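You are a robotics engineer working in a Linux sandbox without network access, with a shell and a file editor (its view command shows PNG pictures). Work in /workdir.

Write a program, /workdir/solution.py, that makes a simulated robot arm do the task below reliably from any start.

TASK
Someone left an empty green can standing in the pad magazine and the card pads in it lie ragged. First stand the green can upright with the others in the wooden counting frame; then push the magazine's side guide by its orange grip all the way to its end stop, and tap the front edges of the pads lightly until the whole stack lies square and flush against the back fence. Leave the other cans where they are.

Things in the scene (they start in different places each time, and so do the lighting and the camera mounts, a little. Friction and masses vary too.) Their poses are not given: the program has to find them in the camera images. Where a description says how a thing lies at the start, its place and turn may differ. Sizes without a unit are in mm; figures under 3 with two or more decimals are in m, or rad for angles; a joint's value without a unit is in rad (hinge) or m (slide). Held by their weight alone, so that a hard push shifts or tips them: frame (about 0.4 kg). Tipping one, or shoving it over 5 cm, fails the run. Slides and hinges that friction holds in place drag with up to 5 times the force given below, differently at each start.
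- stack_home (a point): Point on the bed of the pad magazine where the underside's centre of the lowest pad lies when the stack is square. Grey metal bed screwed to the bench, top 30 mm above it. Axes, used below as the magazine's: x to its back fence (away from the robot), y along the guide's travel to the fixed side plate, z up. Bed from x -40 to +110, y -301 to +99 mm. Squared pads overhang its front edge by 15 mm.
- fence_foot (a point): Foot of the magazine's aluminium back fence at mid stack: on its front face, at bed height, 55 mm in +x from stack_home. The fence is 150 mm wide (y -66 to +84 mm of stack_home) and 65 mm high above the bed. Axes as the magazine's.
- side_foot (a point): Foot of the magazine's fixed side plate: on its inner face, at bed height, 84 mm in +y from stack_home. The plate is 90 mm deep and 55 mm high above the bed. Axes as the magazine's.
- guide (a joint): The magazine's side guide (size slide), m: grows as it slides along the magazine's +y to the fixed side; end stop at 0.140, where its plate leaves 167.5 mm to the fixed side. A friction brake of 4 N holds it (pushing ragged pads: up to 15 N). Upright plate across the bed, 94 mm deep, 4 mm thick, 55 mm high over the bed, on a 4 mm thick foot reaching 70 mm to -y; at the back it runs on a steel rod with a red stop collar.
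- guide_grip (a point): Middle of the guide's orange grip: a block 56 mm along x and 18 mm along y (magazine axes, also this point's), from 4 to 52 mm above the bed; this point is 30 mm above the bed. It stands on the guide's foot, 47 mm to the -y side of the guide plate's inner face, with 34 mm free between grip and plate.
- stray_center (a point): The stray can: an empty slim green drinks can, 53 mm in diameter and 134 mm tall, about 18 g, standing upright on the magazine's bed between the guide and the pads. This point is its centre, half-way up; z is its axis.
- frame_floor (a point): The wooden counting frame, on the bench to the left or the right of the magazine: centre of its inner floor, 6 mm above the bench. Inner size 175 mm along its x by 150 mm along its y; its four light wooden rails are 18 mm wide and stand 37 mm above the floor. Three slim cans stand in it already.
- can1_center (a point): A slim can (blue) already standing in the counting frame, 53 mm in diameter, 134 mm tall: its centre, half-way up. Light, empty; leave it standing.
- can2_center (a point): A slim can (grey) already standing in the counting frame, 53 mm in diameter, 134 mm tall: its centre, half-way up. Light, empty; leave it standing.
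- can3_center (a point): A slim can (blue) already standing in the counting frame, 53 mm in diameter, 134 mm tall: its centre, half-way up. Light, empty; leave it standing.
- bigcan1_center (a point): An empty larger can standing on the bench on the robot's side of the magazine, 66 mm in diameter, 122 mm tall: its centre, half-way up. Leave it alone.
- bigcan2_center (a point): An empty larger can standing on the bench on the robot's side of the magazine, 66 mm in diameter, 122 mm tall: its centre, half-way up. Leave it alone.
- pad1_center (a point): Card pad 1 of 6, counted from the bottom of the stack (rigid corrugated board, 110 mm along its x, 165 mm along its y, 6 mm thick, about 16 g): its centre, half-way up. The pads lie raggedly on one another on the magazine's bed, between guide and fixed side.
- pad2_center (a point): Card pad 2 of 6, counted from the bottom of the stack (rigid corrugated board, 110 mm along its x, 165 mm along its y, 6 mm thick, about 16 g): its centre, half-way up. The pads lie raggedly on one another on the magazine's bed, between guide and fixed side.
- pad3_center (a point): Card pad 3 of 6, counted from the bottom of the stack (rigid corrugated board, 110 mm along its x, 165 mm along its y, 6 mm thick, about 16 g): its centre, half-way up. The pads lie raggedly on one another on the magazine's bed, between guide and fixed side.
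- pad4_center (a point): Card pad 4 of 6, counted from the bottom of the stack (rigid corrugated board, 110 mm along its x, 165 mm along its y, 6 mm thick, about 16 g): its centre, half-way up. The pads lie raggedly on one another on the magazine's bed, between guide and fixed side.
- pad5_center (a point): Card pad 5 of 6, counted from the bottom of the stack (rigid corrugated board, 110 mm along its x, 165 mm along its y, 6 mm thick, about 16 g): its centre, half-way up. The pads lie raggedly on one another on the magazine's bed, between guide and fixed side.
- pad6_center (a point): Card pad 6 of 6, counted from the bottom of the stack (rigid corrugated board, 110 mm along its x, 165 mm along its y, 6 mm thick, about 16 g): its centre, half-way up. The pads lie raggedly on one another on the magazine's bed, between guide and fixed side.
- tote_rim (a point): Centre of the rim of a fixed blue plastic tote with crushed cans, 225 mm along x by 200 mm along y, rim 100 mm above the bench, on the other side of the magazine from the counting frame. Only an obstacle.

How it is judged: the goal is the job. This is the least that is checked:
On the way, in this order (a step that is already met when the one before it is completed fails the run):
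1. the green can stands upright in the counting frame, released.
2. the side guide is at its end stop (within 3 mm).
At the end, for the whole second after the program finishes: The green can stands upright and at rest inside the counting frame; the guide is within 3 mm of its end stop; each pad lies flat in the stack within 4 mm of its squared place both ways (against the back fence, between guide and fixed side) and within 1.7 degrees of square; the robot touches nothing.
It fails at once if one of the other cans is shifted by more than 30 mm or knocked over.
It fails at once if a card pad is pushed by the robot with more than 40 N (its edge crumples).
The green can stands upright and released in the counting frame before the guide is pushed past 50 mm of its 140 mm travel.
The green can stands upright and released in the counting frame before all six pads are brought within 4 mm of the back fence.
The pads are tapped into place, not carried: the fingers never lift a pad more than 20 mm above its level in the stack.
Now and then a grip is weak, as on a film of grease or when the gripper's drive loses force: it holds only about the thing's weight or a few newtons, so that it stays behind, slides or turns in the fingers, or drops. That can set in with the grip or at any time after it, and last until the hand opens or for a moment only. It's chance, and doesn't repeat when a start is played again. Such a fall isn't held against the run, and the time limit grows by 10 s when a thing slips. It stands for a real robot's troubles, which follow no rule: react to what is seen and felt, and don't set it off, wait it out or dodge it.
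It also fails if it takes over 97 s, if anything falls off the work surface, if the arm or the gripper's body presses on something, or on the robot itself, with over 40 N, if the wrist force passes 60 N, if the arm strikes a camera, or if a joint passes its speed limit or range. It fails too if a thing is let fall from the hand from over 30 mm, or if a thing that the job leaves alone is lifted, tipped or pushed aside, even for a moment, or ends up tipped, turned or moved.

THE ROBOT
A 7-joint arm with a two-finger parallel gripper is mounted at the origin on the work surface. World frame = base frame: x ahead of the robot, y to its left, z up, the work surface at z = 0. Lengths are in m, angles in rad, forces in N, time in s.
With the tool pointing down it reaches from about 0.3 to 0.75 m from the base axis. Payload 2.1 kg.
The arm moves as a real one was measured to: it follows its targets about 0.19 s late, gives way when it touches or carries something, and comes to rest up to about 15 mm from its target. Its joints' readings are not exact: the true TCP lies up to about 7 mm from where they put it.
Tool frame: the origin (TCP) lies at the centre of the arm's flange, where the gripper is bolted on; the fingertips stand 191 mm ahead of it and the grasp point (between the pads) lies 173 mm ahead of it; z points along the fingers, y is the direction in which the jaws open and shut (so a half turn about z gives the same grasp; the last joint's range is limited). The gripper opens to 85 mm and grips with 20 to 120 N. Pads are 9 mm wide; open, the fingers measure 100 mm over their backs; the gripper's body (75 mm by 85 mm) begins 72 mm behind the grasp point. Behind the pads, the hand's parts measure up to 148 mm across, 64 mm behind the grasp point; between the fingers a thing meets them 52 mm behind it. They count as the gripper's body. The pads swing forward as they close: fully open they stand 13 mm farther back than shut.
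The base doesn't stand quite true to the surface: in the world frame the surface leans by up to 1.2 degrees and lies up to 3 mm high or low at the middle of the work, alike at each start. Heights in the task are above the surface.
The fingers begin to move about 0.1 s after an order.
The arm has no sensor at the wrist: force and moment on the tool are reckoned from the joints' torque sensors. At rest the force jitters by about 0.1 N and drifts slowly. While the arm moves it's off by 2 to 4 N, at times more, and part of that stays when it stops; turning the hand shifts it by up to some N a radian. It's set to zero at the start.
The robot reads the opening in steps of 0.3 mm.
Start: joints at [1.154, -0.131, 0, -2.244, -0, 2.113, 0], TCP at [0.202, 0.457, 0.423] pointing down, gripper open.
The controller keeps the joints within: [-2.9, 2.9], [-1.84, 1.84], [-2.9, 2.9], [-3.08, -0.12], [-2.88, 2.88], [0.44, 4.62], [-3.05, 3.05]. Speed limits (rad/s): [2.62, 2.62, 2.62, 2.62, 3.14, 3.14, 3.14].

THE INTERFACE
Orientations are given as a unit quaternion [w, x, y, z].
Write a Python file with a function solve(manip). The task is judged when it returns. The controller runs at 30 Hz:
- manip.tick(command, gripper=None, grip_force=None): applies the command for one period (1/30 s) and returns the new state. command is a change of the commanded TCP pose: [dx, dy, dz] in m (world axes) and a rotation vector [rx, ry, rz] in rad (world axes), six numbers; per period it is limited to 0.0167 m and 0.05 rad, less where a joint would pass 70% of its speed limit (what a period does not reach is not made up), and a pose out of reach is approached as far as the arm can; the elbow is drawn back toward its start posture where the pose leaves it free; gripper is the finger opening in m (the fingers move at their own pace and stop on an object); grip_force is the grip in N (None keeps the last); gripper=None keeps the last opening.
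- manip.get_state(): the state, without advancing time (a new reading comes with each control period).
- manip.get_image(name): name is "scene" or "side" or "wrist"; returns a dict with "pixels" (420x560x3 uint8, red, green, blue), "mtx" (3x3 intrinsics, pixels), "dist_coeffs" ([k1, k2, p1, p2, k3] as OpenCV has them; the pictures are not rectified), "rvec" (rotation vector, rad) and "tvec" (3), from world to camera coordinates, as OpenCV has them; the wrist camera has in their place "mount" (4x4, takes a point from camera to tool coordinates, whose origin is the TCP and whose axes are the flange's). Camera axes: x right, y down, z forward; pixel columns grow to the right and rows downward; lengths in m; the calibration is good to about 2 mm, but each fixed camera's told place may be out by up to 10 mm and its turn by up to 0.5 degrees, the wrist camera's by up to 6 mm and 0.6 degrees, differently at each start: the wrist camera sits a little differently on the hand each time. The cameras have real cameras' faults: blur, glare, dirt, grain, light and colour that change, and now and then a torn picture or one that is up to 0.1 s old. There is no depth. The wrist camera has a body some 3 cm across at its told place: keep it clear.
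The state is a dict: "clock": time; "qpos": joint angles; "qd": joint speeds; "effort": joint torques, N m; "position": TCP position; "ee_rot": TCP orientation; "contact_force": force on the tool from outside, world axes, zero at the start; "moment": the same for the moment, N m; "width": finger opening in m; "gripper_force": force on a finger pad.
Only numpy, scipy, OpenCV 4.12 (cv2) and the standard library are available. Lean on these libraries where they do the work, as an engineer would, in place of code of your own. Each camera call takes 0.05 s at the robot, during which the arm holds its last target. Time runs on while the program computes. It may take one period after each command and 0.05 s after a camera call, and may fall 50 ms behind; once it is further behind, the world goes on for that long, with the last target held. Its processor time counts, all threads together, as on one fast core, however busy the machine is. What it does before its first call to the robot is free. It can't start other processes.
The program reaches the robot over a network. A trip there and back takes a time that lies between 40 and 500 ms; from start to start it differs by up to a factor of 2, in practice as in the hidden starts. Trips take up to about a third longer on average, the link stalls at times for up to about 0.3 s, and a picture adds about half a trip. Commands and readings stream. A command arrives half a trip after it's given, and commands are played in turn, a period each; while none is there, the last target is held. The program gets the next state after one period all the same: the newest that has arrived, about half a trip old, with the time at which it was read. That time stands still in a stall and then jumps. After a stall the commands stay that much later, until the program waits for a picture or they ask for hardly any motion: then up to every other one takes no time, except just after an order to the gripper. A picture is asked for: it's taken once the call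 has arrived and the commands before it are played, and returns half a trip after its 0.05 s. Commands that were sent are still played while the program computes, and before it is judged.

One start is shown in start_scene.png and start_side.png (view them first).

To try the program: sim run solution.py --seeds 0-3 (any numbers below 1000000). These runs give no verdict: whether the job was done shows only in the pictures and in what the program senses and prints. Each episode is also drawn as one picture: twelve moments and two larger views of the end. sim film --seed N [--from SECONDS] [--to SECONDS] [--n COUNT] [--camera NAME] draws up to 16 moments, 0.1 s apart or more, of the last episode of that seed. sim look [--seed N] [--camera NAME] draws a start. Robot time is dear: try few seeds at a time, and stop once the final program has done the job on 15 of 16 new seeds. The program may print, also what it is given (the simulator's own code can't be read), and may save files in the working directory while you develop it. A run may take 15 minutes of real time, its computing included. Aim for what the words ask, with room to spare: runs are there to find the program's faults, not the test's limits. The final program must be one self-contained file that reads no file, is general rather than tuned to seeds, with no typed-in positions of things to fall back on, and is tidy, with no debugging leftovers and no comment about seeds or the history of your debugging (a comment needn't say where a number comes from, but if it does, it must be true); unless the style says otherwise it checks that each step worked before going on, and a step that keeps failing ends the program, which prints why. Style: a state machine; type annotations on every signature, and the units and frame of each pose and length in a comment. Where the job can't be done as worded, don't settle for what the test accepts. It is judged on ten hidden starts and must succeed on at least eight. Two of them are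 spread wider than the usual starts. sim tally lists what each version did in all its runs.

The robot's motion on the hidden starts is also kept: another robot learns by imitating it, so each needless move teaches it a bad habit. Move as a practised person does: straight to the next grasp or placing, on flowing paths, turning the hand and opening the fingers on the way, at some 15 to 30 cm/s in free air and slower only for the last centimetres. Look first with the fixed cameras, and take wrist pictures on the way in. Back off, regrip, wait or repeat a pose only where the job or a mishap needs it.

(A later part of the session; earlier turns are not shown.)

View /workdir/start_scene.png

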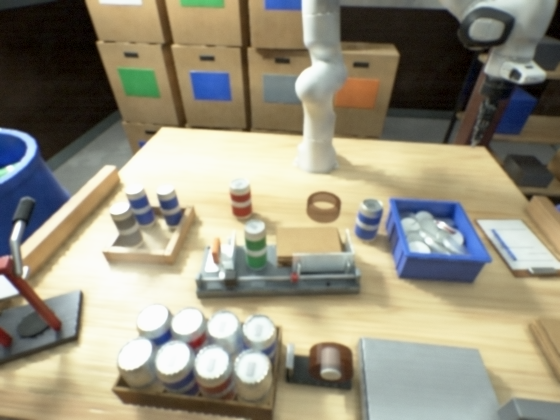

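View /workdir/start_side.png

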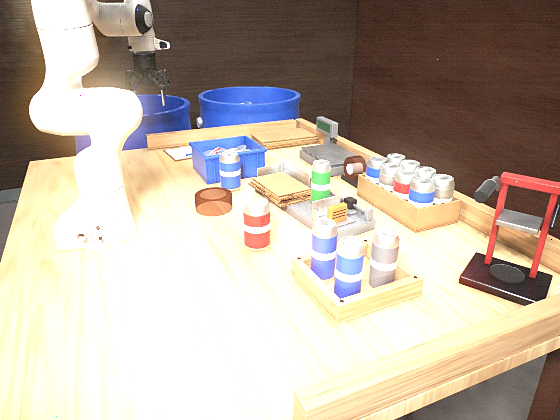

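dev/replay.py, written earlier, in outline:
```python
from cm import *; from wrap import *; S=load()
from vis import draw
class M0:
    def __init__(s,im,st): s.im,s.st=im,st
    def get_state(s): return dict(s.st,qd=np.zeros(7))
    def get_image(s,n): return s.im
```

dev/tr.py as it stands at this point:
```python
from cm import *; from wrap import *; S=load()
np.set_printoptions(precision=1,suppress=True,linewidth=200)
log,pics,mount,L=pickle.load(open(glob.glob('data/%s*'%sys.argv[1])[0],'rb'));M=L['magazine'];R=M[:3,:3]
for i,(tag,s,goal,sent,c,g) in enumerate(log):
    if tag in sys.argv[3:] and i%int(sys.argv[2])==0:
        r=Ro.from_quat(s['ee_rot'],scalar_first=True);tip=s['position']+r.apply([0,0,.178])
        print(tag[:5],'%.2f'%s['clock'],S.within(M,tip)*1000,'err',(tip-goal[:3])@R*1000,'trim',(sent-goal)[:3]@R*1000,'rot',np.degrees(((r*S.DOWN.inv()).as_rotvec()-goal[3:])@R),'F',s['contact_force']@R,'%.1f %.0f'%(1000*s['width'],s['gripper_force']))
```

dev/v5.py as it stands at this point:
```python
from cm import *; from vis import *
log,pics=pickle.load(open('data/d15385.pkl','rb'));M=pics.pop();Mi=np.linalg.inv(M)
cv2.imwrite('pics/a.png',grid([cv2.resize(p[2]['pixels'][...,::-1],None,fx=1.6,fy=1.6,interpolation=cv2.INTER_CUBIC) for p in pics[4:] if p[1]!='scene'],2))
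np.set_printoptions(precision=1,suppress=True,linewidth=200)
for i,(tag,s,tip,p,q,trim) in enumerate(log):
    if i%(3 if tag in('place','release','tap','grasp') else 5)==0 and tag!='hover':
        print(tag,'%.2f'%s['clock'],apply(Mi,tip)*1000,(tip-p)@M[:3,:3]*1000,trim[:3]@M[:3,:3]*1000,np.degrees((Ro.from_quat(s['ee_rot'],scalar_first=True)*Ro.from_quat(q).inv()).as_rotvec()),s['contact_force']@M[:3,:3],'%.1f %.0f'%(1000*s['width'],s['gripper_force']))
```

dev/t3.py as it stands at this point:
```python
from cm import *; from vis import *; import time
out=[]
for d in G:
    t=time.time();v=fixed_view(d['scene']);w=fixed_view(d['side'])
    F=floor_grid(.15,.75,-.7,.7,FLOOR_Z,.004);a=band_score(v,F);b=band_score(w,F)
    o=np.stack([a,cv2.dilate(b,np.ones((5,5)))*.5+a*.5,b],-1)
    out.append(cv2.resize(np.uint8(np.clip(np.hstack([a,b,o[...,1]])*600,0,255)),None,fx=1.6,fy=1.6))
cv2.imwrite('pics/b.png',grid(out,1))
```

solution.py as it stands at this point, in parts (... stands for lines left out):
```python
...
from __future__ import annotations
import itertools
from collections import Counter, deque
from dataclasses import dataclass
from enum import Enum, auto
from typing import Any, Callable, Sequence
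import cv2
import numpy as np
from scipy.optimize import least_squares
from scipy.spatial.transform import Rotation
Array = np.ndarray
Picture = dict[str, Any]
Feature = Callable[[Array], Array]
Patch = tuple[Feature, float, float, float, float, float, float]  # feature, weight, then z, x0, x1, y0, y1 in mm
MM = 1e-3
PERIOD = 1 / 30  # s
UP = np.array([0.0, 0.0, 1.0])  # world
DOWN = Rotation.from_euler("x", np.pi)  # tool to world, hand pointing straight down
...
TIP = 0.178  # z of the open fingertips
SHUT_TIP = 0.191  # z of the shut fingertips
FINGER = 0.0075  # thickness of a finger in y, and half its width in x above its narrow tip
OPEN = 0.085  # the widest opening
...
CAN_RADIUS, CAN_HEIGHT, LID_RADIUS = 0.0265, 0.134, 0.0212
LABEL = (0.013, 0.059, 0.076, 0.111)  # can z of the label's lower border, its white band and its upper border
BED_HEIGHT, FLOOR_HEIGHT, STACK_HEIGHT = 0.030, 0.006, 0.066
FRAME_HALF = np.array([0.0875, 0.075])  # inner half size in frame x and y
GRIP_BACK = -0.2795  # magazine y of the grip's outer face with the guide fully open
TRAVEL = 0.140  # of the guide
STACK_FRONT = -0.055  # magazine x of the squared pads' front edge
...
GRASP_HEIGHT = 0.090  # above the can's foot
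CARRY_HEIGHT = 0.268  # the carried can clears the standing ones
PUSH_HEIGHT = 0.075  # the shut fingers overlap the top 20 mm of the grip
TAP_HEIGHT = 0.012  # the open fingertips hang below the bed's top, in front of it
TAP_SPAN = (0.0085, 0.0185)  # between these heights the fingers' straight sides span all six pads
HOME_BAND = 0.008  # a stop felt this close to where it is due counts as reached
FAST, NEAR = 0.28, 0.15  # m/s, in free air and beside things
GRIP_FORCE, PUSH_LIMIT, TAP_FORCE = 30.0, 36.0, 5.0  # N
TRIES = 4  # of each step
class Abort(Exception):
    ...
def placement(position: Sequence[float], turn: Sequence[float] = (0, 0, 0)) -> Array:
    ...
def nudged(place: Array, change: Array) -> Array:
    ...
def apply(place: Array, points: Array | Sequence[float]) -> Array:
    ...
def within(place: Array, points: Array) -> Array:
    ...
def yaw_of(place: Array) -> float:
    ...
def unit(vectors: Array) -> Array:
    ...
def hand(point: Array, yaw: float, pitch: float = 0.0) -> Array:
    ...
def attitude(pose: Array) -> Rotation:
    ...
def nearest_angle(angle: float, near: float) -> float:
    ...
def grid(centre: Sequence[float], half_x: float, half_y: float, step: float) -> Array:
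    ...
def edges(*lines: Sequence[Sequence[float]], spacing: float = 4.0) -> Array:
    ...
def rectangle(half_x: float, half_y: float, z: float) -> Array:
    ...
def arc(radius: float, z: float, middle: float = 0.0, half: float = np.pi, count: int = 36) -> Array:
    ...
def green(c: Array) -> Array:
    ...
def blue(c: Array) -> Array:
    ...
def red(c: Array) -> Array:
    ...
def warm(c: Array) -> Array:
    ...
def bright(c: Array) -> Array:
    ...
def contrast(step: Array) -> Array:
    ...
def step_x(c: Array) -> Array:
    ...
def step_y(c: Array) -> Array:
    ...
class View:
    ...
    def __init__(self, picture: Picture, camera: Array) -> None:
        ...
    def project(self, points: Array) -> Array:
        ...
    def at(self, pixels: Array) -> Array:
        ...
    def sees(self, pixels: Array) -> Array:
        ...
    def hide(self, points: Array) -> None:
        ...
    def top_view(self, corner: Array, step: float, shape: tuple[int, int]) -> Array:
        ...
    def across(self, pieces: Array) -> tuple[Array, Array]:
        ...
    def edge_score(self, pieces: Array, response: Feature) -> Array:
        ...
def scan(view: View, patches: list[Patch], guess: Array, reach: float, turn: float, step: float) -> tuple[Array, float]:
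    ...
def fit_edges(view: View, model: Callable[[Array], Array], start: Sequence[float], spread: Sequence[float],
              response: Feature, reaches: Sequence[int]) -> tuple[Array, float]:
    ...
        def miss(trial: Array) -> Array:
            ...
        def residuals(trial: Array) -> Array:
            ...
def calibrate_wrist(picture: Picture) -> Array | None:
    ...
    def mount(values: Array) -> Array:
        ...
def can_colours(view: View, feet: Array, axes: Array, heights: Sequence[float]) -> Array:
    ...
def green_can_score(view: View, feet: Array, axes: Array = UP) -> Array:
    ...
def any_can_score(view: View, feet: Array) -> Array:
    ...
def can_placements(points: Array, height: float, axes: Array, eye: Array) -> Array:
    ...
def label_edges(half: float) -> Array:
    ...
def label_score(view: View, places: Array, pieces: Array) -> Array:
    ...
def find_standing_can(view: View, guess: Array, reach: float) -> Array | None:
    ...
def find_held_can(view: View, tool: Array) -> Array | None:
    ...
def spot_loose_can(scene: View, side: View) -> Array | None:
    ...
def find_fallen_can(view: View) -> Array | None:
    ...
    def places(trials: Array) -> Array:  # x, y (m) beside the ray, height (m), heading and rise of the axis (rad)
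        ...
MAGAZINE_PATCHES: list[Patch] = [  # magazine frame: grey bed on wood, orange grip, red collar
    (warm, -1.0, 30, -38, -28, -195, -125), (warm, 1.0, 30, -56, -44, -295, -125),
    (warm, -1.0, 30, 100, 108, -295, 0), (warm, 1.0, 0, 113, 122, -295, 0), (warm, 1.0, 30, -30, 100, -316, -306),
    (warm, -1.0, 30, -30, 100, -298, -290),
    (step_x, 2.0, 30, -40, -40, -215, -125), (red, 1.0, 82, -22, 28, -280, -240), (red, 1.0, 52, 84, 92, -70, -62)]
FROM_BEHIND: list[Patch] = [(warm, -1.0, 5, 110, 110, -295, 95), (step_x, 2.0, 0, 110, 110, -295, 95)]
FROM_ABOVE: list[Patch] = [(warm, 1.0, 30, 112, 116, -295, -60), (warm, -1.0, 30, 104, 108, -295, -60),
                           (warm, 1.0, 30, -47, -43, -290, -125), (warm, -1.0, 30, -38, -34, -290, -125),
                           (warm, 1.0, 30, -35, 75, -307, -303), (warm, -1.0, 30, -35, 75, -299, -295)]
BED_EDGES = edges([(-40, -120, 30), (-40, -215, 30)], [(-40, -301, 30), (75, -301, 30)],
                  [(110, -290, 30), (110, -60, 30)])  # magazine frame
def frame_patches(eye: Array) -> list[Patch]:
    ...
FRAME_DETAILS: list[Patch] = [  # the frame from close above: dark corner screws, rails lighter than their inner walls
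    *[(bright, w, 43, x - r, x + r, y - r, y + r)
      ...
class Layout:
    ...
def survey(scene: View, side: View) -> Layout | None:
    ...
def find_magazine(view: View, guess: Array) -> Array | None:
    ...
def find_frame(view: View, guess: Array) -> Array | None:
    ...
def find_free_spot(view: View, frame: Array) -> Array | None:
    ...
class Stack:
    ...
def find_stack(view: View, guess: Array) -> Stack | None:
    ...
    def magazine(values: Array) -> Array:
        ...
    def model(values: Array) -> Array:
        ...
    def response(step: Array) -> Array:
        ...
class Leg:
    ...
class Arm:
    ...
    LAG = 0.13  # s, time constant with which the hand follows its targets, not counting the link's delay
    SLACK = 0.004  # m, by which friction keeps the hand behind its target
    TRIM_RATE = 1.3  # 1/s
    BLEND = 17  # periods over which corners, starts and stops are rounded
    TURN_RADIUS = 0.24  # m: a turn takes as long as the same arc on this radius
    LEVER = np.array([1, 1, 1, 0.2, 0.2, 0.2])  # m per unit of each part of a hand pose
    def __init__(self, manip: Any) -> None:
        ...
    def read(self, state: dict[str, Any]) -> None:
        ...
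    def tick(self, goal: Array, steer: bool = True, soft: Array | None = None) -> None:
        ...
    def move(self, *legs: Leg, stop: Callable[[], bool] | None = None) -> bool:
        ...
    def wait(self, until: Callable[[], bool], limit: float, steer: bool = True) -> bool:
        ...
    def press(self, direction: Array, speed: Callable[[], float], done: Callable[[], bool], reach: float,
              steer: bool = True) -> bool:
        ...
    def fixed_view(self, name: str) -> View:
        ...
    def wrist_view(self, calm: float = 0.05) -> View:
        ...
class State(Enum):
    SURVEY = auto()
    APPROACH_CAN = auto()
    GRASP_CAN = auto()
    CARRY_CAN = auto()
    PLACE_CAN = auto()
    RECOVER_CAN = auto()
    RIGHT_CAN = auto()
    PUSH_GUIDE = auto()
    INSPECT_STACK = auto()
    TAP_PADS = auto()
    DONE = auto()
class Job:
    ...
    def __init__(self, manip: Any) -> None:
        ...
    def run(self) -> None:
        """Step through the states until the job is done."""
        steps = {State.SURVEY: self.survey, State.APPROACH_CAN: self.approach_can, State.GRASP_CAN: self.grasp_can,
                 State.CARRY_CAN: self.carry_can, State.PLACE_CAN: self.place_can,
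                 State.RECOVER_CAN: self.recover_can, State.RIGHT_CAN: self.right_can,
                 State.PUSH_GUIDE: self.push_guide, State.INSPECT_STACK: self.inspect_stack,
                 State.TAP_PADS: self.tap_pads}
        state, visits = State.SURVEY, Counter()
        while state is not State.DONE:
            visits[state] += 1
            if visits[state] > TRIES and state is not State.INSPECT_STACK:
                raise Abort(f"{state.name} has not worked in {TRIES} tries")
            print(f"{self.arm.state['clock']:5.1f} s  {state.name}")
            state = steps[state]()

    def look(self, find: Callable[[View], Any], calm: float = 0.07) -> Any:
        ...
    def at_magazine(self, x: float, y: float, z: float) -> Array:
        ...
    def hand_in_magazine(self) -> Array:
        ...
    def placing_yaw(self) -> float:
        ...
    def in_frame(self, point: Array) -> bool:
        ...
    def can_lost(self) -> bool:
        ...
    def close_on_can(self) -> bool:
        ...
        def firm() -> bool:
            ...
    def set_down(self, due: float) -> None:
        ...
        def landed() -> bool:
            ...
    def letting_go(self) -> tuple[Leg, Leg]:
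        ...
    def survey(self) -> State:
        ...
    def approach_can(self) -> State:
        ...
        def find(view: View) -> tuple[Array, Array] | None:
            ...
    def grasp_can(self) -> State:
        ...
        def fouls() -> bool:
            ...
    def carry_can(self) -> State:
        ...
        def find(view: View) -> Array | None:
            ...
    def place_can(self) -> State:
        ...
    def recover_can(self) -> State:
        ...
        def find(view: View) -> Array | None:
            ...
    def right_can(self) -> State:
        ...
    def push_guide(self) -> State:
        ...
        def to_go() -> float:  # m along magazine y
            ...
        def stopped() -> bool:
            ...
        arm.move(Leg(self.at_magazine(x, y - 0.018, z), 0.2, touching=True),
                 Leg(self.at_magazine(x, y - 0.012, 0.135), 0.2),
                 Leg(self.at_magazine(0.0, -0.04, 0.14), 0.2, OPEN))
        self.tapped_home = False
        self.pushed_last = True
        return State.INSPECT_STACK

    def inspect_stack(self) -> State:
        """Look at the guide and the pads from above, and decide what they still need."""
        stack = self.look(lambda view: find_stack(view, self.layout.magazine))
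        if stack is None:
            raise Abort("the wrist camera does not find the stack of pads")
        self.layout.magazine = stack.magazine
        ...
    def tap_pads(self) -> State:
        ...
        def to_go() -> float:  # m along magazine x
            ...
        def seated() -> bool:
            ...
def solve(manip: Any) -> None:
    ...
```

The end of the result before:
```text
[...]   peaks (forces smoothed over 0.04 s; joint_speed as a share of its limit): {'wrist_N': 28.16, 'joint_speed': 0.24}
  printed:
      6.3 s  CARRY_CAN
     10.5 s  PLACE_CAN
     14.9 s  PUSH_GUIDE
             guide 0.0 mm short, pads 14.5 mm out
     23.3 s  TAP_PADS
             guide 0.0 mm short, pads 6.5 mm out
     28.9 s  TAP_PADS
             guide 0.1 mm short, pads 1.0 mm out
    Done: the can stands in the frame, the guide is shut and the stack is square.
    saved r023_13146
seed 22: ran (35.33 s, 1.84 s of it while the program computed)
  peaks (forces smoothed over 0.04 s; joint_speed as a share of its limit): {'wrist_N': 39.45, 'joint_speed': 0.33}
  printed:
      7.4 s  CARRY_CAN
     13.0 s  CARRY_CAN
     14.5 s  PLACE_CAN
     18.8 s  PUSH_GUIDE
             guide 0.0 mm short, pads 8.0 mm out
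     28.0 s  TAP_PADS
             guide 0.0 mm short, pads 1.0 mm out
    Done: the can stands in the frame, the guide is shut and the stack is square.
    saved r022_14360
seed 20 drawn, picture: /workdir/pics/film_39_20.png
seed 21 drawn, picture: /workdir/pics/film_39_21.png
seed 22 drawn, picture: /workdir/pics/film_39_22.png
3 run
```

```bash
cd /workdir && cat > dev/fe.py <<'E'
from replay import *
out=[]
for n in sys.argv[1:]:
    log,pics,mount,L=pickle.load(open(glob.glob('data/%s*'%n)[0],'rb'))
    for p in pics:
        if p[0]=='inspect_stack':
            a,v=wv(p,mount);out.append(cv2.resize(v.pixels[40:330,60:500,::-1],None,fx=1.4,fy=1.4,interpolation=cv2.INTER_CUBIC))
cv2.imwrite('pics/a.png',grid(out,3))
log,pics,mount,L=pickle.load(open(glob.glob('data/r022*')[0],'rb'));out=[]
for p in pics:
    if p[0]=='carry_can':
        a,v=wv(p,mount);G0=pickle.loads(p[4])['frame'];F=S.find_frame(v,G0);print(None if F is None else (F-G0)[:3,3],F is not None and S.find_free_spot(v,F))
        out.append(cv2.resize(draw(v,S.apply(G0 if F is None else F,S.rectangle(87.5,75,43))),None,fx=.55,fy=.55,interpolation=cv2.INTER_AREA))
cv2.imwrite('pics/b.png',grid(out,3))
E
python3 dev/fe.py r024 r023; python3 dev/tr.py r023 4 tap_pads | sed -n 15,36p
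```

View /workdir/pics/a.png

View /workdir/pics/b.png

```text
[ 0.0611 -0.0111 -0.0012] None
[-0.      0.002  -0.0014] [0.476  0.2989 0.0041]
[ 0.0001 -0.0003 -0.0013] [0.4761 0.2988 0.0032]
[-0.     -0.0006 -0.002 ] None
[0.0012 0.0011 0.0004] [0.4625 0.3485 0.0036]
tap_p 25.49 [-114.8   -6.2    9.1] err [-15.7  -5.8  -2.8] trim [ 0.3 -1.8 -1. ] rot [-0.1  0.6 -0.1] F [ 1.1 -1.8 -0.5] 85.1 0
tap_p 25.62 [-111.8   -4.8    9.3] err [-19.3  -4.4  -2.6] trim [ 1.2 -0.9  0.9] rot [-0.1  0.4 -0.1] F [ 0.5 -0.1  0.7] 85.1 0
tap_p 25.76 [-103.4   -2.6   12.8] err [-17.5  -2.1   0.9] trim [ 1.4 -0.4  1.9] rot [ 0.3 -0.2 -0.3] F [ 0.6 -0.2 -0. ] 85.1 0
tap_p 25.89 [-94.   -0.8  15.7] err [-14.8  -0.3   3.8] trim [ 1.4 -0.1  2. ] rot [ 0.6 -0.9 -0.5] F [ 1.7 -0.1  0.2] 85.1 0
tap_p 26.02 [-86.    0.6  16.8] err [-13.6   1.    4.9] trim [ 1.5 -0.2  1.5] rot [ 0.8 -1.3 -0.8] F [ 1.4 -0.5  0.1] 85.1 0
tap_p 26.16 [-79.7   1.2  16.6] err [-13.5   1.6   4.6] trim [ 1.5 -0.4  0.8] rot [ 0.7 -1.3 -1. ] F [ 0.4 -0.   0.4] 85.1 0
tap_p 26.29 [-73.9   1.6  16. ] err [-11.7   2.    4.1] trim [ 1.5 -0.7  0.1] rot [ 0.6 -1.1 -1. ] F [-0.4 -1.   0. ] 85.1 0
tap_p 26.43 [-68.4   1.8  15.3] err [-10.2   2.2   3.3] trim [ 1.5 -1.  -0.5] rot [ 0.3 -0.9 -0.9] F [ 0.4 -1.9  0.6] 85.1 0
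tap_p 26.56 [-65.6   1.5  14.1] err [-11.4   1.9   2.2] trim [ 1.5 -1.4 -1. ] rot [ 0.  -0.5 -0.6] F [-3.  -0.6  1.9] 85.1 2
tap_p 26.68 [-65.7   1.3  13.3] err [-15.5   1.6   1.3] trim [ 1.5 -1.7 -1.3] rot [-0.3 -0.  -0.4] F [-5.   0.   2.6] 85.1 3
tap_p 26.82 [-65.9   1.   13.1] err [-14.9   1.4   1. ] trim [ 1.  -1.7 -1.3] rot [-0.6  0.4 -0.3] F [-6.   0.2  3. ] 85.1 4
tap_p 26.96 [-66.2   0.8  13. ] err [-9.   0.9  0.4] trim [-2.  -1.6 -1. ] rot [-0.8  0.7 -0.3] F [-7.1  0.4  3.9] 85.1 4
tap_p 27.09 [-66.2   0.8  12.9] err [ 3.7  0.3 -1.2] trim [-6.5 -1.4 -0.6] rot [-0.9  0.8 -0.3] F [-6.9  0.5  3.5] 85.1 4
tap_p 27.23 [-67.    0.7  12.5] err [14.9 -0.3 -9. ] trim [-6.  -1.5  0.7] rot [-0.9  0.8 -0.2] F [ 1.7 -0.3  0.6] 85.1 0
tap_p 27.36 [-70.2   0.8  11.5] err [ 16.3  -0.4 -28.6] trim [-3.8 -1.7  2.5] rot [-0.9  0.9 -0.1] F [ 1.8 -0.6  1. ] 85.1 0
tap_p 27.49 [-77.1   1.7  15.2] err [  9.2   0.5 -50.5] trim [-2.5 -1.8  2.9] rot [-1.   0.9  0.3] F [ 0.3 -0.9 -2.3] 85.1 0
tap_p 27.62 [-78.6   4.   28.4] err [  3.1   3.8 -61.3] trim [-1.4 -2.1  2.9] rot [-0.6  0.3  0.6] F [ 0.2 -1.5 -3.1] 85.1 0
tap_p 27.76 [-77.1   4.5  54.6] err [-10.1   7.6 -51.9] trim [-0.2 -2.9  1.8] rot [-0.5 -0.1  0.7] F [0.6 0.4 0.5] 85.1 0
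tap_p 27.89 [-74.5   3.   82.4] err [-29.9  11.4 -35.4] trim [-0.1 -3.4  0.8] rot [-0.5 -0.5  0.5] F [-0.2  0.   0.1] 85.1 0
tap_p 28.02 [-64.4  -1.4 105.1] err [-43.5  12.4 -22.9] trim [-0.4 -3.7  0.7] rot [-0.5 -0.9  0.1] F [0.5 0.  1.6] 85.1 0
tap_p 28.14 [-49.   -8.6 118.8] err [-46.7   9.7 -17.3] trim [-0.2 -3.8  0.5] rot [-0.6 -1.1  0. ] F [ 1.2 -0.2 -0.3] 85.1 0
tap_p 28.28 [-27.  -19.  132.2] err [-32.6   1.1  -7.3] trim [ 0.2 -3.4 -0.1] rot [-0.7 -1.3 -0.1] F [ 1.3 -0.5 -0.3] 85.1 0
```

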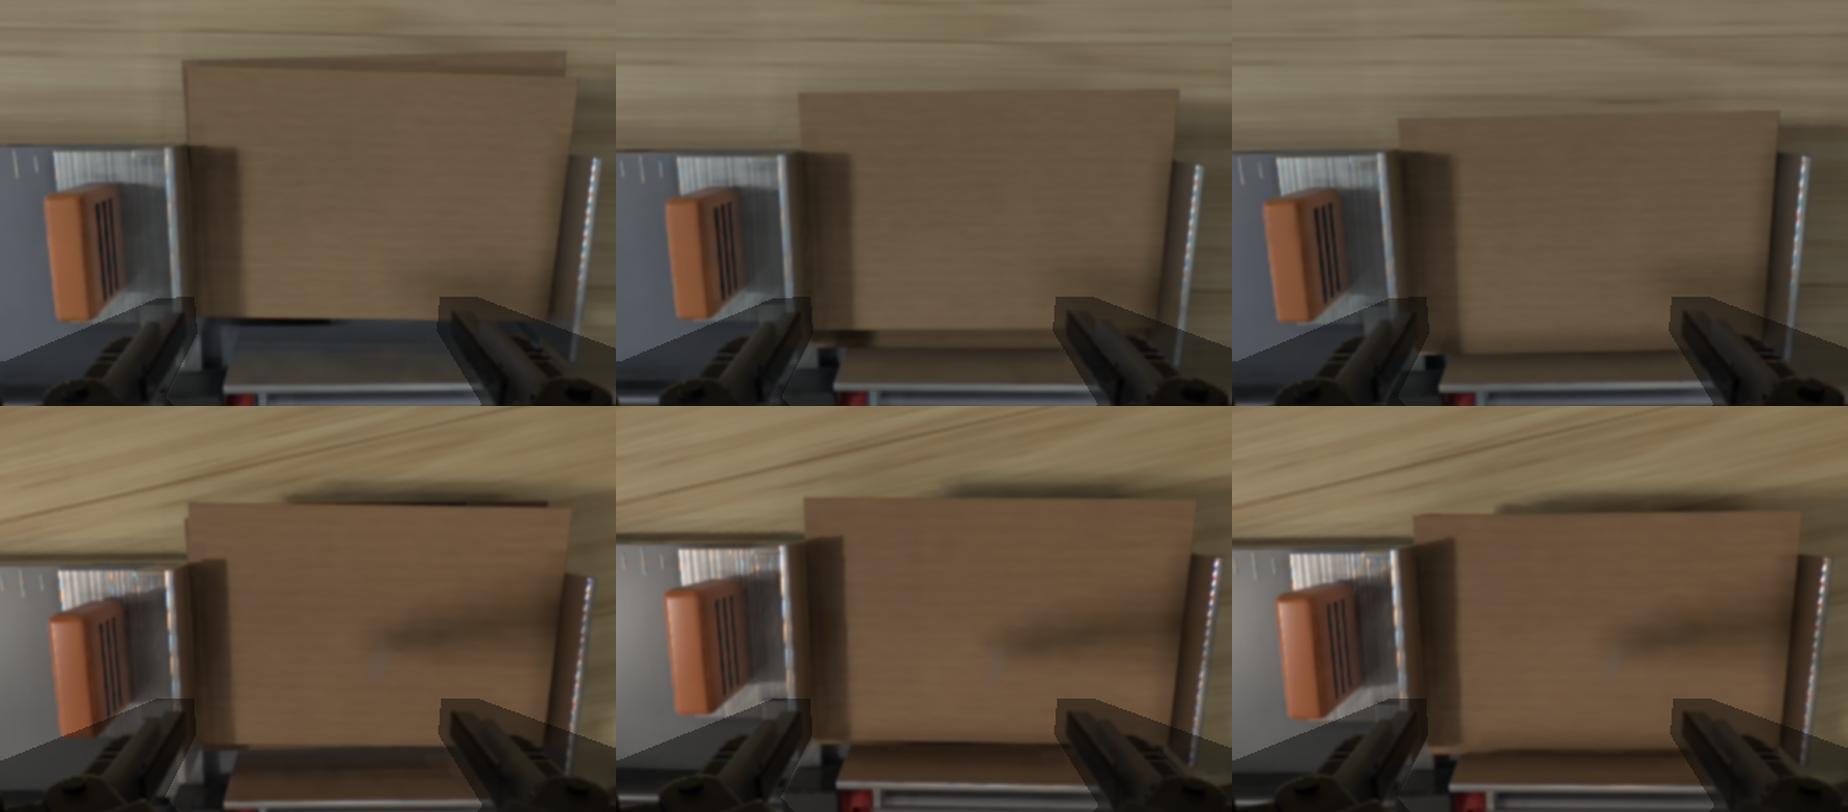

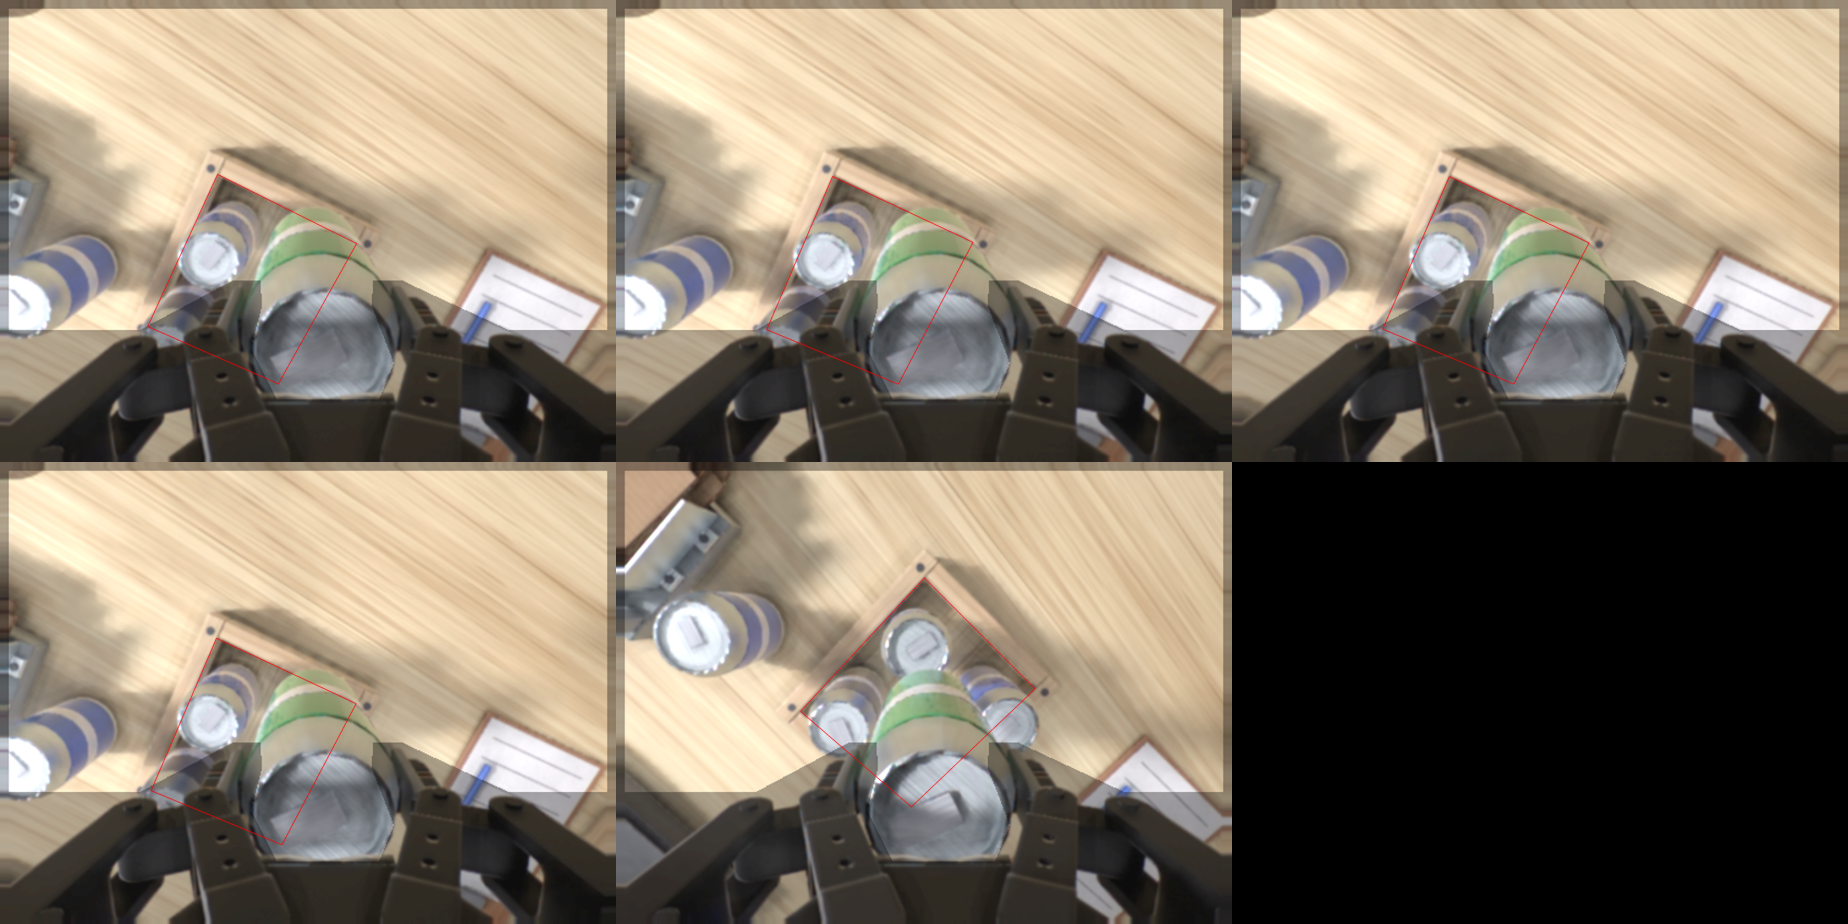

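```bash
cd /workdir && cat dev/probe.py; cat > dev/tp.py <<'E'
from replay import *
import itertools
for f in sorted(glob.glob('data/r*')):
    if sys.argv[1:] and f[5:9]<sys.argv[1]: continue
    log,pics,mount,L=pickle.load(open(f,'rb'))
    if L is None: continue
    I=[p for p in pics if p[0]=='inspect_stack']
    if len(I)<2: continue
    taps=[list(g) for k,g in itertools.groupby(log,key=lambda l:l[0]) if k=='tap_pads']
    for g in taps:
        t0,t1=g[0][1]['clock'],g[-1][1]['clock']
        after=[p for p in I if p[3]['clock']>=t1]
        if not after: continue
        M=pickle.loads(after[0][4])['magazine'];st=S.find_stack(wv(after[0],mount)[1],M)
        P=np.array([S.within(M,s['position']+Ro.from_quat(s['ee_rot'],scalar_first=True).apply([0,0,.178])) for _,s,*r in g])*1e3
        F=np.array([s['contact_force']@M[:3,:3] for _,s,*r in g]);low=np.where(P[:,2]<30)[0];k=low[F[low,0].argmin()];c=low[P[low,0]>P[k,0]-4][0]
        r=np.arange(k,low[-1]);r=r[P[r,0]>P[k,0]-10]
        print(f[5:9],'x %.1f z touch %.1f press %.1f min retreat %.1f  Fx %.1f dFz %.1f dzM %.1f  out %.1f'%(P[k,0],P[c,2],P[k,2],P[r,2].min(),F[k,0]-F[c-4,0],F[k,2]-F[c-4,2],(st.magazine-M)[2,3]*1e3 if st else 0,st.overhang*1e3 if st else -99), 'mount',(mount-pics[2][2]['mount'])[:3,3].round(4))
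E
python3 dev/tp.py; python3 dev/tr.py r024 2 tap_pads | sed -n 36,58p
```

```bash
cd /workdir && sim film --seed 20 --from 26.4 --to 28.2 --n 12 --camera wrist
```

```text
exec(open('/workdir/dev/wrap.py').read())
S=load()
def patch(S,p):
    old=S.Job.run
    def run2(j):
        old(j); a=j.arm; p.tag='probe'; X=j.layout.magazine[:3,0]
        a.move(S.Leg(j.at_magazine(-.09,0,.11),.2),S.Leg(j.at_magazine(-.09,0,.012),.15)); a.wait(lambda:False,.5); f0=a.force[2]
        a.press(-S.UP,lambda:.02,lambda:a.force[2]-f0>5,.04); print('bench at',j.hand_in_magazine())
        a.move(S.Leg(j.at_magazine(-.09,0,.008),.1),soft=S.UP)
        for z in (.004,.007,.010,.013,.018,.044,.048,.052,.056):
            a.move(S.Leg(j.at_magazine(-.08,0,z),.1)); a.wait(lambda:False,.7); f0=a.force@X
            a.press(X,lambda:.025,lambda:f0-a.force@X>5,.06); h=j.hand_in_magazine(); print('z',z,h*1000,np.degrees(a.pose[3:]@j.layout.magazine[:3,:3]))
            a.move(S.Leg(j.at_magazine(-.082,0,z),.1),soft=X)
    S.Job.run=run2
def solve(manip): run(manip,S,patch)
r000 x -66.9 z touch 11.9 press 10.2 min retreat 9.2  Fx -6.2 dFz -1.1 dzM -0.9  out 1.5 mount [-0.0012 -0.0051  0.0011]
r002 x -69.8 z touch 11.2 press 10.1 min retreat 8.7  Fx -5.3 dFz -1.8 dzM -1.4  out 3.0 mount [ 0.0015 -0.001   0.0029]
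r003 x -67.7 z touch 9.6 press 10.0 min retreat 7.1  Fx -8.6 dFz 3.2 dzM -0.5  out 2.5 mount [-0.0033 -0.0012 -0.0005]
r004 x -66.9 z touch 17.8 press 14.9 min retreat 13.4  Fx -5.5 dFz 4.0 dzM -1.9  out 2.5 mount [ 0.0059 -0.0002 -0.0007]
r005 x -66.8 z touch 17.8 press 14.1 min retreat 11.9  Fx -7.8 dFz 1.8 dzM -0.8  out 1.0 mount [ 0.0013 -0.0027  0.0026]
r006 x -66.6 z touch 18.6 press 15.2 min retreat 13.2  Fx -5.6 dFz 4.9 dzM -0.2  out 1.0 mount [0.0013 0.0001 0.0048]
r007 x -67.0 z touch 19.1 press 13.2 min retreat 9.9  Fx -10.4 dFz 7.7 dzM -0.1  out 1.5 mount [-0.     -0.0036  0.0018]
r008 x -66.3 z touch 17.3 press 13.9 min retreat 11.4  Fx -8.9 dFz 5.4 dzM -0.0  out 1.5 mount [0.0015 0.0003 0.0028]
r009 x -67.5 z touch 16.3 press 13.3 min retreat 10.9  Fx -9.1 dFz 3.3 dzM 0.1  out 2.5 mount [-0.002  -0.0048 -0.0023]
r011 x -66.7 z touch 14.0 press 11.9 min retreat 10.8  Fx -8.0 dFz 4.1 dzM 0.3  out 4.0 mount [-0.0035  0.0004 -0.0009]
r011 x -66.4 z touch 18.2 press 13.9 min retreat 12.0  Fx -7.3 dFz 2.5 dzM -0.5  out 2.0 mount [-0.0035  0.0004 -0.0009]
r012 x -67.4 z touch 14.1 press 13.2 min retreat 10.2  Fx -10.0 dFz 4.1 dzM 0.0  out 2.5 mount [0.0014 0.0013 0.0042]
r013 x -68.6 z touch 15.9 press 12.4 min retreat 10.5  Fx -7.8 dFz 4.3 dzM 0.4  out 2.5 mount [ 0.0033 -0.0015  0.0044]
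r014 x -65.4 z touch 17.0 press 13.2 min retreat 11.8  Fx -6.1 dFz 4.2 dzM -0.9  out 1.0 mount [-0.0011 -0.0001  0.0017]
r015 x -67.9 z touch 15.5 press 13.1 min retreat 10.7  Fx -9.4 dFz 4.8 dzM 0.6  out 1.5 mount [ 0.0022 -0.0061  0.0038]
r018 x -67.8 z touch 15.6 press 12.6 min retreat 10.8  Fx -7.6 dFz 4.0 dzM -0.2  out 1.5 mount [-0.0017 -0.0006  0.0046]
r019 x -66.5 z touch 16.6 press 13.3 min retreat 10.8  Fx -10.9 dFz 6.5 dzM 0.1  out 2.0 mount [-0.0002 -0.0039  0.0011]
r020 x -66.6 z touch 16.3 press 13.6 min retreat 9.6  Fx -8.1 dFz 4.8 dzM -0.6  out 2.0 mount [-0.0018 -0.0026  0.0033]
r021 x -67.0 z touch 16.2 press 12.6 min retreat 9.9  Fx -8.2 dFz 3.2 dzM -0.4  out 2.5 mount [ 0.0047 -0.0025  0.0046]
r022 x -65.6 z touch 15.6 press 12.2 min retreat 11.6  Fx -8.2 dFz 4.4 dzM 0.5  out 1.0 mount [-0.0006 -0.0003  0.    ]
r023 x -66.7 z touch 15.5 press 13.0 min retreat 11.6  Fx -7.2 dFz 3.8 dzM 0.2  out 6.5 mount [ 0.003  -0.0011  0.003 ]
r023 x -66.3 z touch 17.6 press 14.8 min retreat 11.8  Fx -8.9 dFz 3.1 dzM -0.1  out 1.0 mount [ 0.003  -0.0011  0.003 ]
r024 x -67.3 z touch 13.7 press 12.5 min retreat 8.6  Fx -11.6 dFz 6.6 dzM -1.2  out 14.0 mount [ 0.0014 -0.0012  0.0024]
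r024 x -67.0 z touch 18.0 press 14.9 min retreat 12.8  Fx -7.3 dFz 5.1 dzM 1.2  out 1.0 mount [ 0.0014 -0.0012  0.0024]
tap_p 25.90 [-111.4   -1.7    9.6] err [-33.4  -1.4  -2.5] trim [-5.7 -0.4 -0.9] rot [-0.1 -0.4 -0.2] F [ 3.9 -0.9  1.9] 85.1 0
tap_p 25.96 [-107.2   -1.4   10.5] err [-32.5  -1.1  -1.5] trim [-5.7 -0.3 -0.7] rot [-0.1 -0.6 -0.3] F [ 3.9 -1.7  1.6] 85.1 0
tap_p 26.02 [-102.4   -1.1   11.3] err [-31.1  -0.8  -0.7] trim [-5.7 -0.2 -0.5] rot [-0.  -0.9 -0.3] F [ 3.6 -0.6  0.5] 85.1 0
tap_p 26.09 [-98.   -0.8  11.9] err [-30.   -0.5  -0.1] trim [-5.7 -0.2 -0.4] rot [ 0.  -1.2 -0.4] F [ 2.8 -0.8  0.5] 85.1 0
tap_p 26.17 [-93.3  -0.4  12.4] err [-28.6  -0.2   0.4] trim [-5.7 -0.1 -0.4] rot [ 0.1 -1.5 -0.4] F [ 3.  -1.2  1.2] 85.1 0
tap_p 26.23 [-89.5  -0.2  12.7] err [-28.2   0.1   0.7] trim [-5.7 -0.1 -0.4] rot [ 0.1 -1.6 -0.4] F [ 3.1 -1.7  0.9] 85.1 0
tap_p 26.29 [-86.6  -0.   12.9] err [-28.6   0.3   0.9] trim [-5.7 -0.1 -0.5] rot [ 0.1 -1.7 -0.5] F [ 3.6 -1.3  0.7] 85.1 0
tap_p 26.37 [-83.2   0.1  13. ] err [-28.6   0.4   1. ] trim [-5.7 -0.2 -0.5] rot [ 0.1 -1.7 -0.5] F [ 4.5 -0.3  1.6] 85.1 0
tap_p 26.43 [-80.6   0.1  13.2] err [-28.9   0.4   1.2] trim [-5.7 -0.2 -0.6] rot [ 0.1 -1.6 -0.6] F [ 3.1 -0.2  1.3] 85.1 0
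tap_p 26.48 [-77.9   0.2  13.4] err [-28.1   0.5   1.3] trim [-5.7 -0.2 -0.7] rot [ 0.  -1.5 -0.6] F [ 3.6 -1.3  0.3] 85.1 0
tap_p 26.56 [-74.3   0.2  13.6] err [-26.6   0.5   1.5] trim [-5.7 -0.3 -0.8] rot [ 0.  -1.5 -0.6] F [ 3.3 -0.5  0.7] 85.1 0
tap_p 26.62 [-71.5   0.2  13.7] err [-25.8   0.5   1.7] trim [-5.7 -0.3 -1. ] rot [-0.  -1.4 -0.7] F [ 3.  -0.8  0.9] 85.1 0
tap_p 26.68 [-68.3   0.3  13.8] err [-24.6   0.6   1.8] trim [-5.7 -0.3 -1.1] rot [-0.  -1.2 -0.7] F [ 3.8 -0.8  2.3] 85.1 0
tap_p 26.76 [-65.7   0.2  13.6] err [-24.    0.5   1.6] trim [-5.7 -0.4 -1.3] rot [-0.1 -0.9 -0.7] F [-0.5 -0.5  3.4] 85.1 2
tap_p 26.83 [-66.    0.1  13.1] err [-26.3   0.4   1. ] trim [-5.7 -0.4 -1.4] rot [-0.2 -0.3 -0.6] F [-1.1 -1.2  3.7] 85.1 3
tap_p 26.90 [-66.2   0.   12.8] err [-28.5   0.3   0.8] trim [-5.7 -0.5 -1.5] rot [-0.3  0.1 -0.4] F [-2.3 -1.5  4.1] 85.1 3
tap_p 26.96 [-66.3  -0.   12.7] err [-28.5   0.2   0.7] trim [-5.8 -0.5 -1.5] rot [-0.3  0.4 -0.4] F [-4.1 -1.2  5.2] 85.1 4
tap_p 26.96 [-66.3  -0.   12.7] err [-27.7   0.2   0.6] trim [-6.1 -0.5 -1.4] rot [-0.3  0.4 -0.4] F [-4.1 -1.2  5.2] 85.1 4
tap_p 27.10 [-66.7  -0.2  12.7] err [-26.    0.1   0.5] trim [-7.2 -0.5 -1.4] rot [-0.5  1.1 -0.2] F [-6.  -1.   5.3] 85.1 5
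tap_p 27.15 [-66.8  -0.2  12.6] err [-22.2   0.    0.2] trim [-9.2 -0.4 -1.3] rot [-0.5  1.4 -0.2] F [-6.7 -1.   5.2] 85.1 5
tap_p 27.23 [-67.1  -0.3  12.6] err [-16.5  -0.1  -0.2] trim [-12.1  -0.4  -1.1] rot [-0.6  1.7 -0.2] F [-8.4 -0.1  6.1] 85.1 6
tap_p 27.30 [-67.3  -0.3  12.6] err [-9.5 -0.2 -0.5] trim [-13.7  -0.4  -1.1] rot [-0.6  2.  -0.2] F [-8.3 -0.6  5.4] 85.1 6
tap_p 27.37 [-67.4  -0.4  12.6] err [-1.8 -0.3 -1.1] trim [-13.7  -0.4  -1.2] rot [-0.6  2.1 -0.2] F [-8.1 -0.5  6.6] 85.1 6
```

```text
picture: /workdir/pics/part_2_20.png
```

View /workdir/pics/part_2_20.png

```bash
cd /workdir && python3 dev/tr.py r024 2 tap_pads | sed -n '20,36p;58,72p' | cut -c1-150; python3 - <<'E'
import sys;sys.path.insert(0,'dev')
from replay import *
import itertools
log,pics,mount,L=pickle.load(open(glob.glob('data/r001*')[0],'rb'));M=L['magazine']
g=[l for l in log if l[0]=='probe']
P=np.array([S.within(M,s['position']+Ro.from_quat(s['ee_rot'],scalar_first=True).apply([0,0,.178])) for _,s,*r in g])*1e3
F=np.array([s['contact_force']@M[:3,:3] for _,s,*r in g])
from scipy.signal import find_peaks
print('zmin',P[:,2].min())
for k in find_peaks(-F[:,0],prominence=4,distance=20)[0]: print(P[k].round(1),P[k-8].round(1),F[k].round(1))
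E
```

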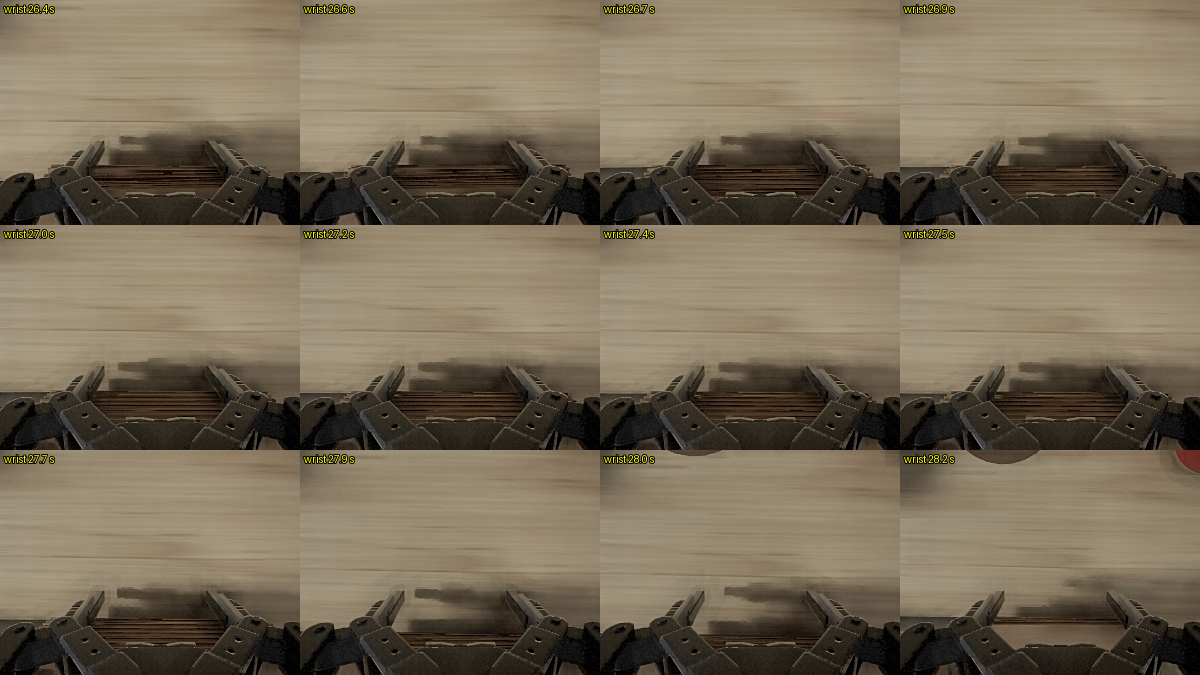

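```text
tap_p 24.83 [-103.1   -0.5   97.5] err [ 3.9 -0.2 59.7] trim [-13.2  -1.5  -0.6] rot [ 0.2  1.7 -0.1] F [2.3 0.4 1. ] 85.1 0
tap_p 24.90 [-109.6    0.6   90.8] err [-2.6  0.9 62.1] trim [-12.9  -1.6  -0.8] rot [ 0.1  1.4 -0.1] F [ 3.3 -0.6 -0.1] 85.1 0
tap_p 24.97 [-114.2    0.6   83.7] err [-7.2  0.8 62.5] trim [-12.5  -1.8  -1.2] rot [ 0.   1.1 -0.1] F [ 3.1 -0.6  0.3] 85.1 0
tap_p 25.03 [-117.2   -0.1   76.4] err [-10.2   0.2  60.3] trim [-12.   -1.9  -1.7] rot [-0.   0.8 -0.1] F [ 2.3 -1.6  0.1] 85.1 0
tap_p 25.10 [-118.9   -0.4   68.5] err [-11.9  -0.2  55.2] trim [-11.4  -1.9  -2.3] rot [-0.1  0.6 -0.1] F [ 3.1 -0.9  0.1] 85.1 0
tap_p 25.16 [-119.7   -0.6   61. ] err [-12.8  -0.3  48.8] trim [-10.7  -1.9  -3. ] rot [-0.1  0.4 -0.1] F [ 4.7 -0.2  1.5] 85.1 0
tap_p 25.23 [-120.2   -0.7   51.8] err [-13.3  -0.5  39.8] trim [-10.1  -1.9  -3.6] rot [-0.2  0.2 -0.1] F [4.4 0.5 1.2] 85.1 0
tap_p 25.29 [-120.4   -1.    42.3] err [-13.8  -0.8  30.2] trim [-9.5 -1.8 -4.3] rot [-0.2  0.1 -0.1] F [ 3.6 -0.3 -0.5] 85.1 0
tap_p 25.37 [-120.6   -1.5   31.8] err [-16.   -1.2  19.8] trim [-8.6 -1.7 -4.8] rot [-0.2  0.1 -0.1] F [ 4.2 -1.9  0.4] 85.1 0
tap_p 25.43 [-121.1   -2.    23.4] err [-19.7  -1.7  11.3] trim [-7.3 -1.6 -4.9] rot [-0.2  0.1 -0.2] F [ 4.  -1.2 -0. ] 85.1 0
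tap_p 25.49 [-121.8   -2.3   17.2] err [-23.8  -2.1   5.2] trim [-6.5 -1.5 -4.4] rot [-0.2  0.2 -0.2] F [ 3.5 -0.3  0.9] 85.1 0
tap_p 25.57 [-122.6   -2.6   11.5] err [-27.9  -2.4  -0.5] trim [-6.1 -1.3 -3.8] rot [-0.2  0.3 -0.2] F [ 3.5 -1.3 -0.4] 85.1 0
tap_p 25.63 [-122.7   -2.7    8.7] err [-31.4  -2.4  -3.4] trim [-5.9 -1.1 -3.2] rot [-0.2  0.3 -0.2] F [ 3.9 -1.   0.1] 85.1 0
tap_p 25.69 [-122.1   -2.6    7.6] err [-34.1  -2.3  -4.4] trim [-5.8 -0.9 -2.5] rot [-0.2  0.3 -0.2] F [ 3.9 -0.6  0. ] 85.1 0
tap_p 25.76 [-120.1   -2.4    7.5] err [-35.5  -2.1  -4.5] trim [-5.8 -0.7 -1.9] rot [-0.2  0.2 -0.2] F [ 4.1 -0.4  0.1] 85.1 0
tap_p 25.83 [-116.1   -2.     8.4] err [-34.7  -1.7  -3.6] trim [-5.7 -0.6 -1.3] rot [-0.1 -0.  -0.2] F [ 3.4 -1.7  0.8] 85.1 0
tap_p 25.90 [-111.4   -1.7    9.6] err [-33.4  -1.4  -2.5] trim [-5.7 -0.4 -0.9] rot [-0.1 -0.4 -0.2] F [ 3.9 -0.9  1.9] 85.1 0
tap_p 27.37 [-67.4  -0.4  12.6] err [-1.8 -0.3 -1.1] trim [-13.7  -0.4  -1.2] rot [-0.6  2.1 -0.2] F [-8.1 -0.5  6.6] 85.1 6
tap_p 27.43 [-67.4  -0.4  12.6] err [ 5.7 -0.3 -2.3] trim [-13.7  -0.4  -1. ] rot [-0.7  2.1 -0.2] F [-7.8 -0.4  6.3] 85.1 6
tap_p 27.49 [-67.5  -0.4  12.5] err [12.  -0.3 -5.4] trim [-13.5  -0.4  -0.3] rot [-0.7  2.1 -0.2] F [-6.8 -0.7  5.8] 85.1 5
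tap_p 27.55 [-67.7  -0.4  12.4] err [ 16.2  -0.4 -11.4] trim [-12.9  -0.4   0.9] rot [-0.7  2.2 -0.2] F [-2.3 -0.4  3.6] 85.1 3
tap_p 27.63 [-68.1  -0.4  12. ] err [ 18.3  -0.4 -20.8] trim [-11.7  -0.5   2. ] rot [-0.7  2.1 -0.1] F [ 2.7 -0.1  1.7] 85.1 1
tap_p 27.70 [-68.4  -0.3  11.2] err [ 18.8  -0.3 -33.2] trim [-10.6  -0.5   2.4] rot [-0.7  1.9 -0.1] F [4.8 0.3 1.3] 85.1 0
tap_p 27.76 [-69.9  -0.1   9.8] err [ 17.3  -0.1 -47.4] trim [-9.9 -0.5  2.6] rot [-0.6  1.7 -0.1] F [4.5 0.2 2.2] 85.1 0
tap_p 27.83 [-74.   -0.    8.7] err [ 12.5   0.  -61.6] trim [-9.5 -0.5  2.9] rot [-0.6  1.6 -0. ] F [4.  0.7 1. ] 85.1 0
tap_p 27.89 [-78.6  -0.1   8.8] err [  6.    0.4 -73.7] trim [-9.1 -0.6  3.3] rot [-0.6  1.7  0.1] F [ 4.4 -0.6  0.3] 85.1 0
tap_p 27.97 [-84.   -0.   11.6] err [ -3.6   1.3 -81.6] trim [-8.3 -0.7  3.5] rot [-0.7  1.7  0.2] F [ 3.4 -0.6 -0.7] 85.1 0
tap_p 28.03 [-86.    0.3  17. ] err [-12.5   3.1 -84.8] trim [-7.3 -0.9  3.5] rot [-0.7  1.4  0.3] F [ 3.9 -0.9  0.3] 85.1 0
tap_p 28.10 [-86.1   0.4  25.5] err [-22.2   5.3 -83.3] trim [-6.4 -1.1  3.2] rot [-0.7  1.   0.3] F [ 4.  -0.6 -0.6] 85.1 0
tap_p 28.17 [-85.5   0.2  36.7] err [-32.9   7.5 -77.8] trim [-6.  -1.2  3. ] rot [-0.7  0.8  0.3] F [4.2 0.1 0. ] 85.1 0
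tap_p 28.23 [-84.5  -0.3  50. ] err [-43.8   9.7 -69.8] trim [-5.8 -1.3  3. ] rot [-0.8  0.6  0.3] F [ 5.1 -0.4  0.4] 85.1 0
tap_p 28.30 [-83.6  -1.1  64.2] err [-54.8  11.5 -60.8] trim [-5.8 -1.3  3.3] rot [-0.9  0.4  0.3] F [ 3.8 -1.5  0.9] 85.1 0
Traceback (most recent call last):
  File "<stdin>", line 9, in <module>
IndexError: too many indices for array: array is 1-dimensional, but 2 were indexed
```

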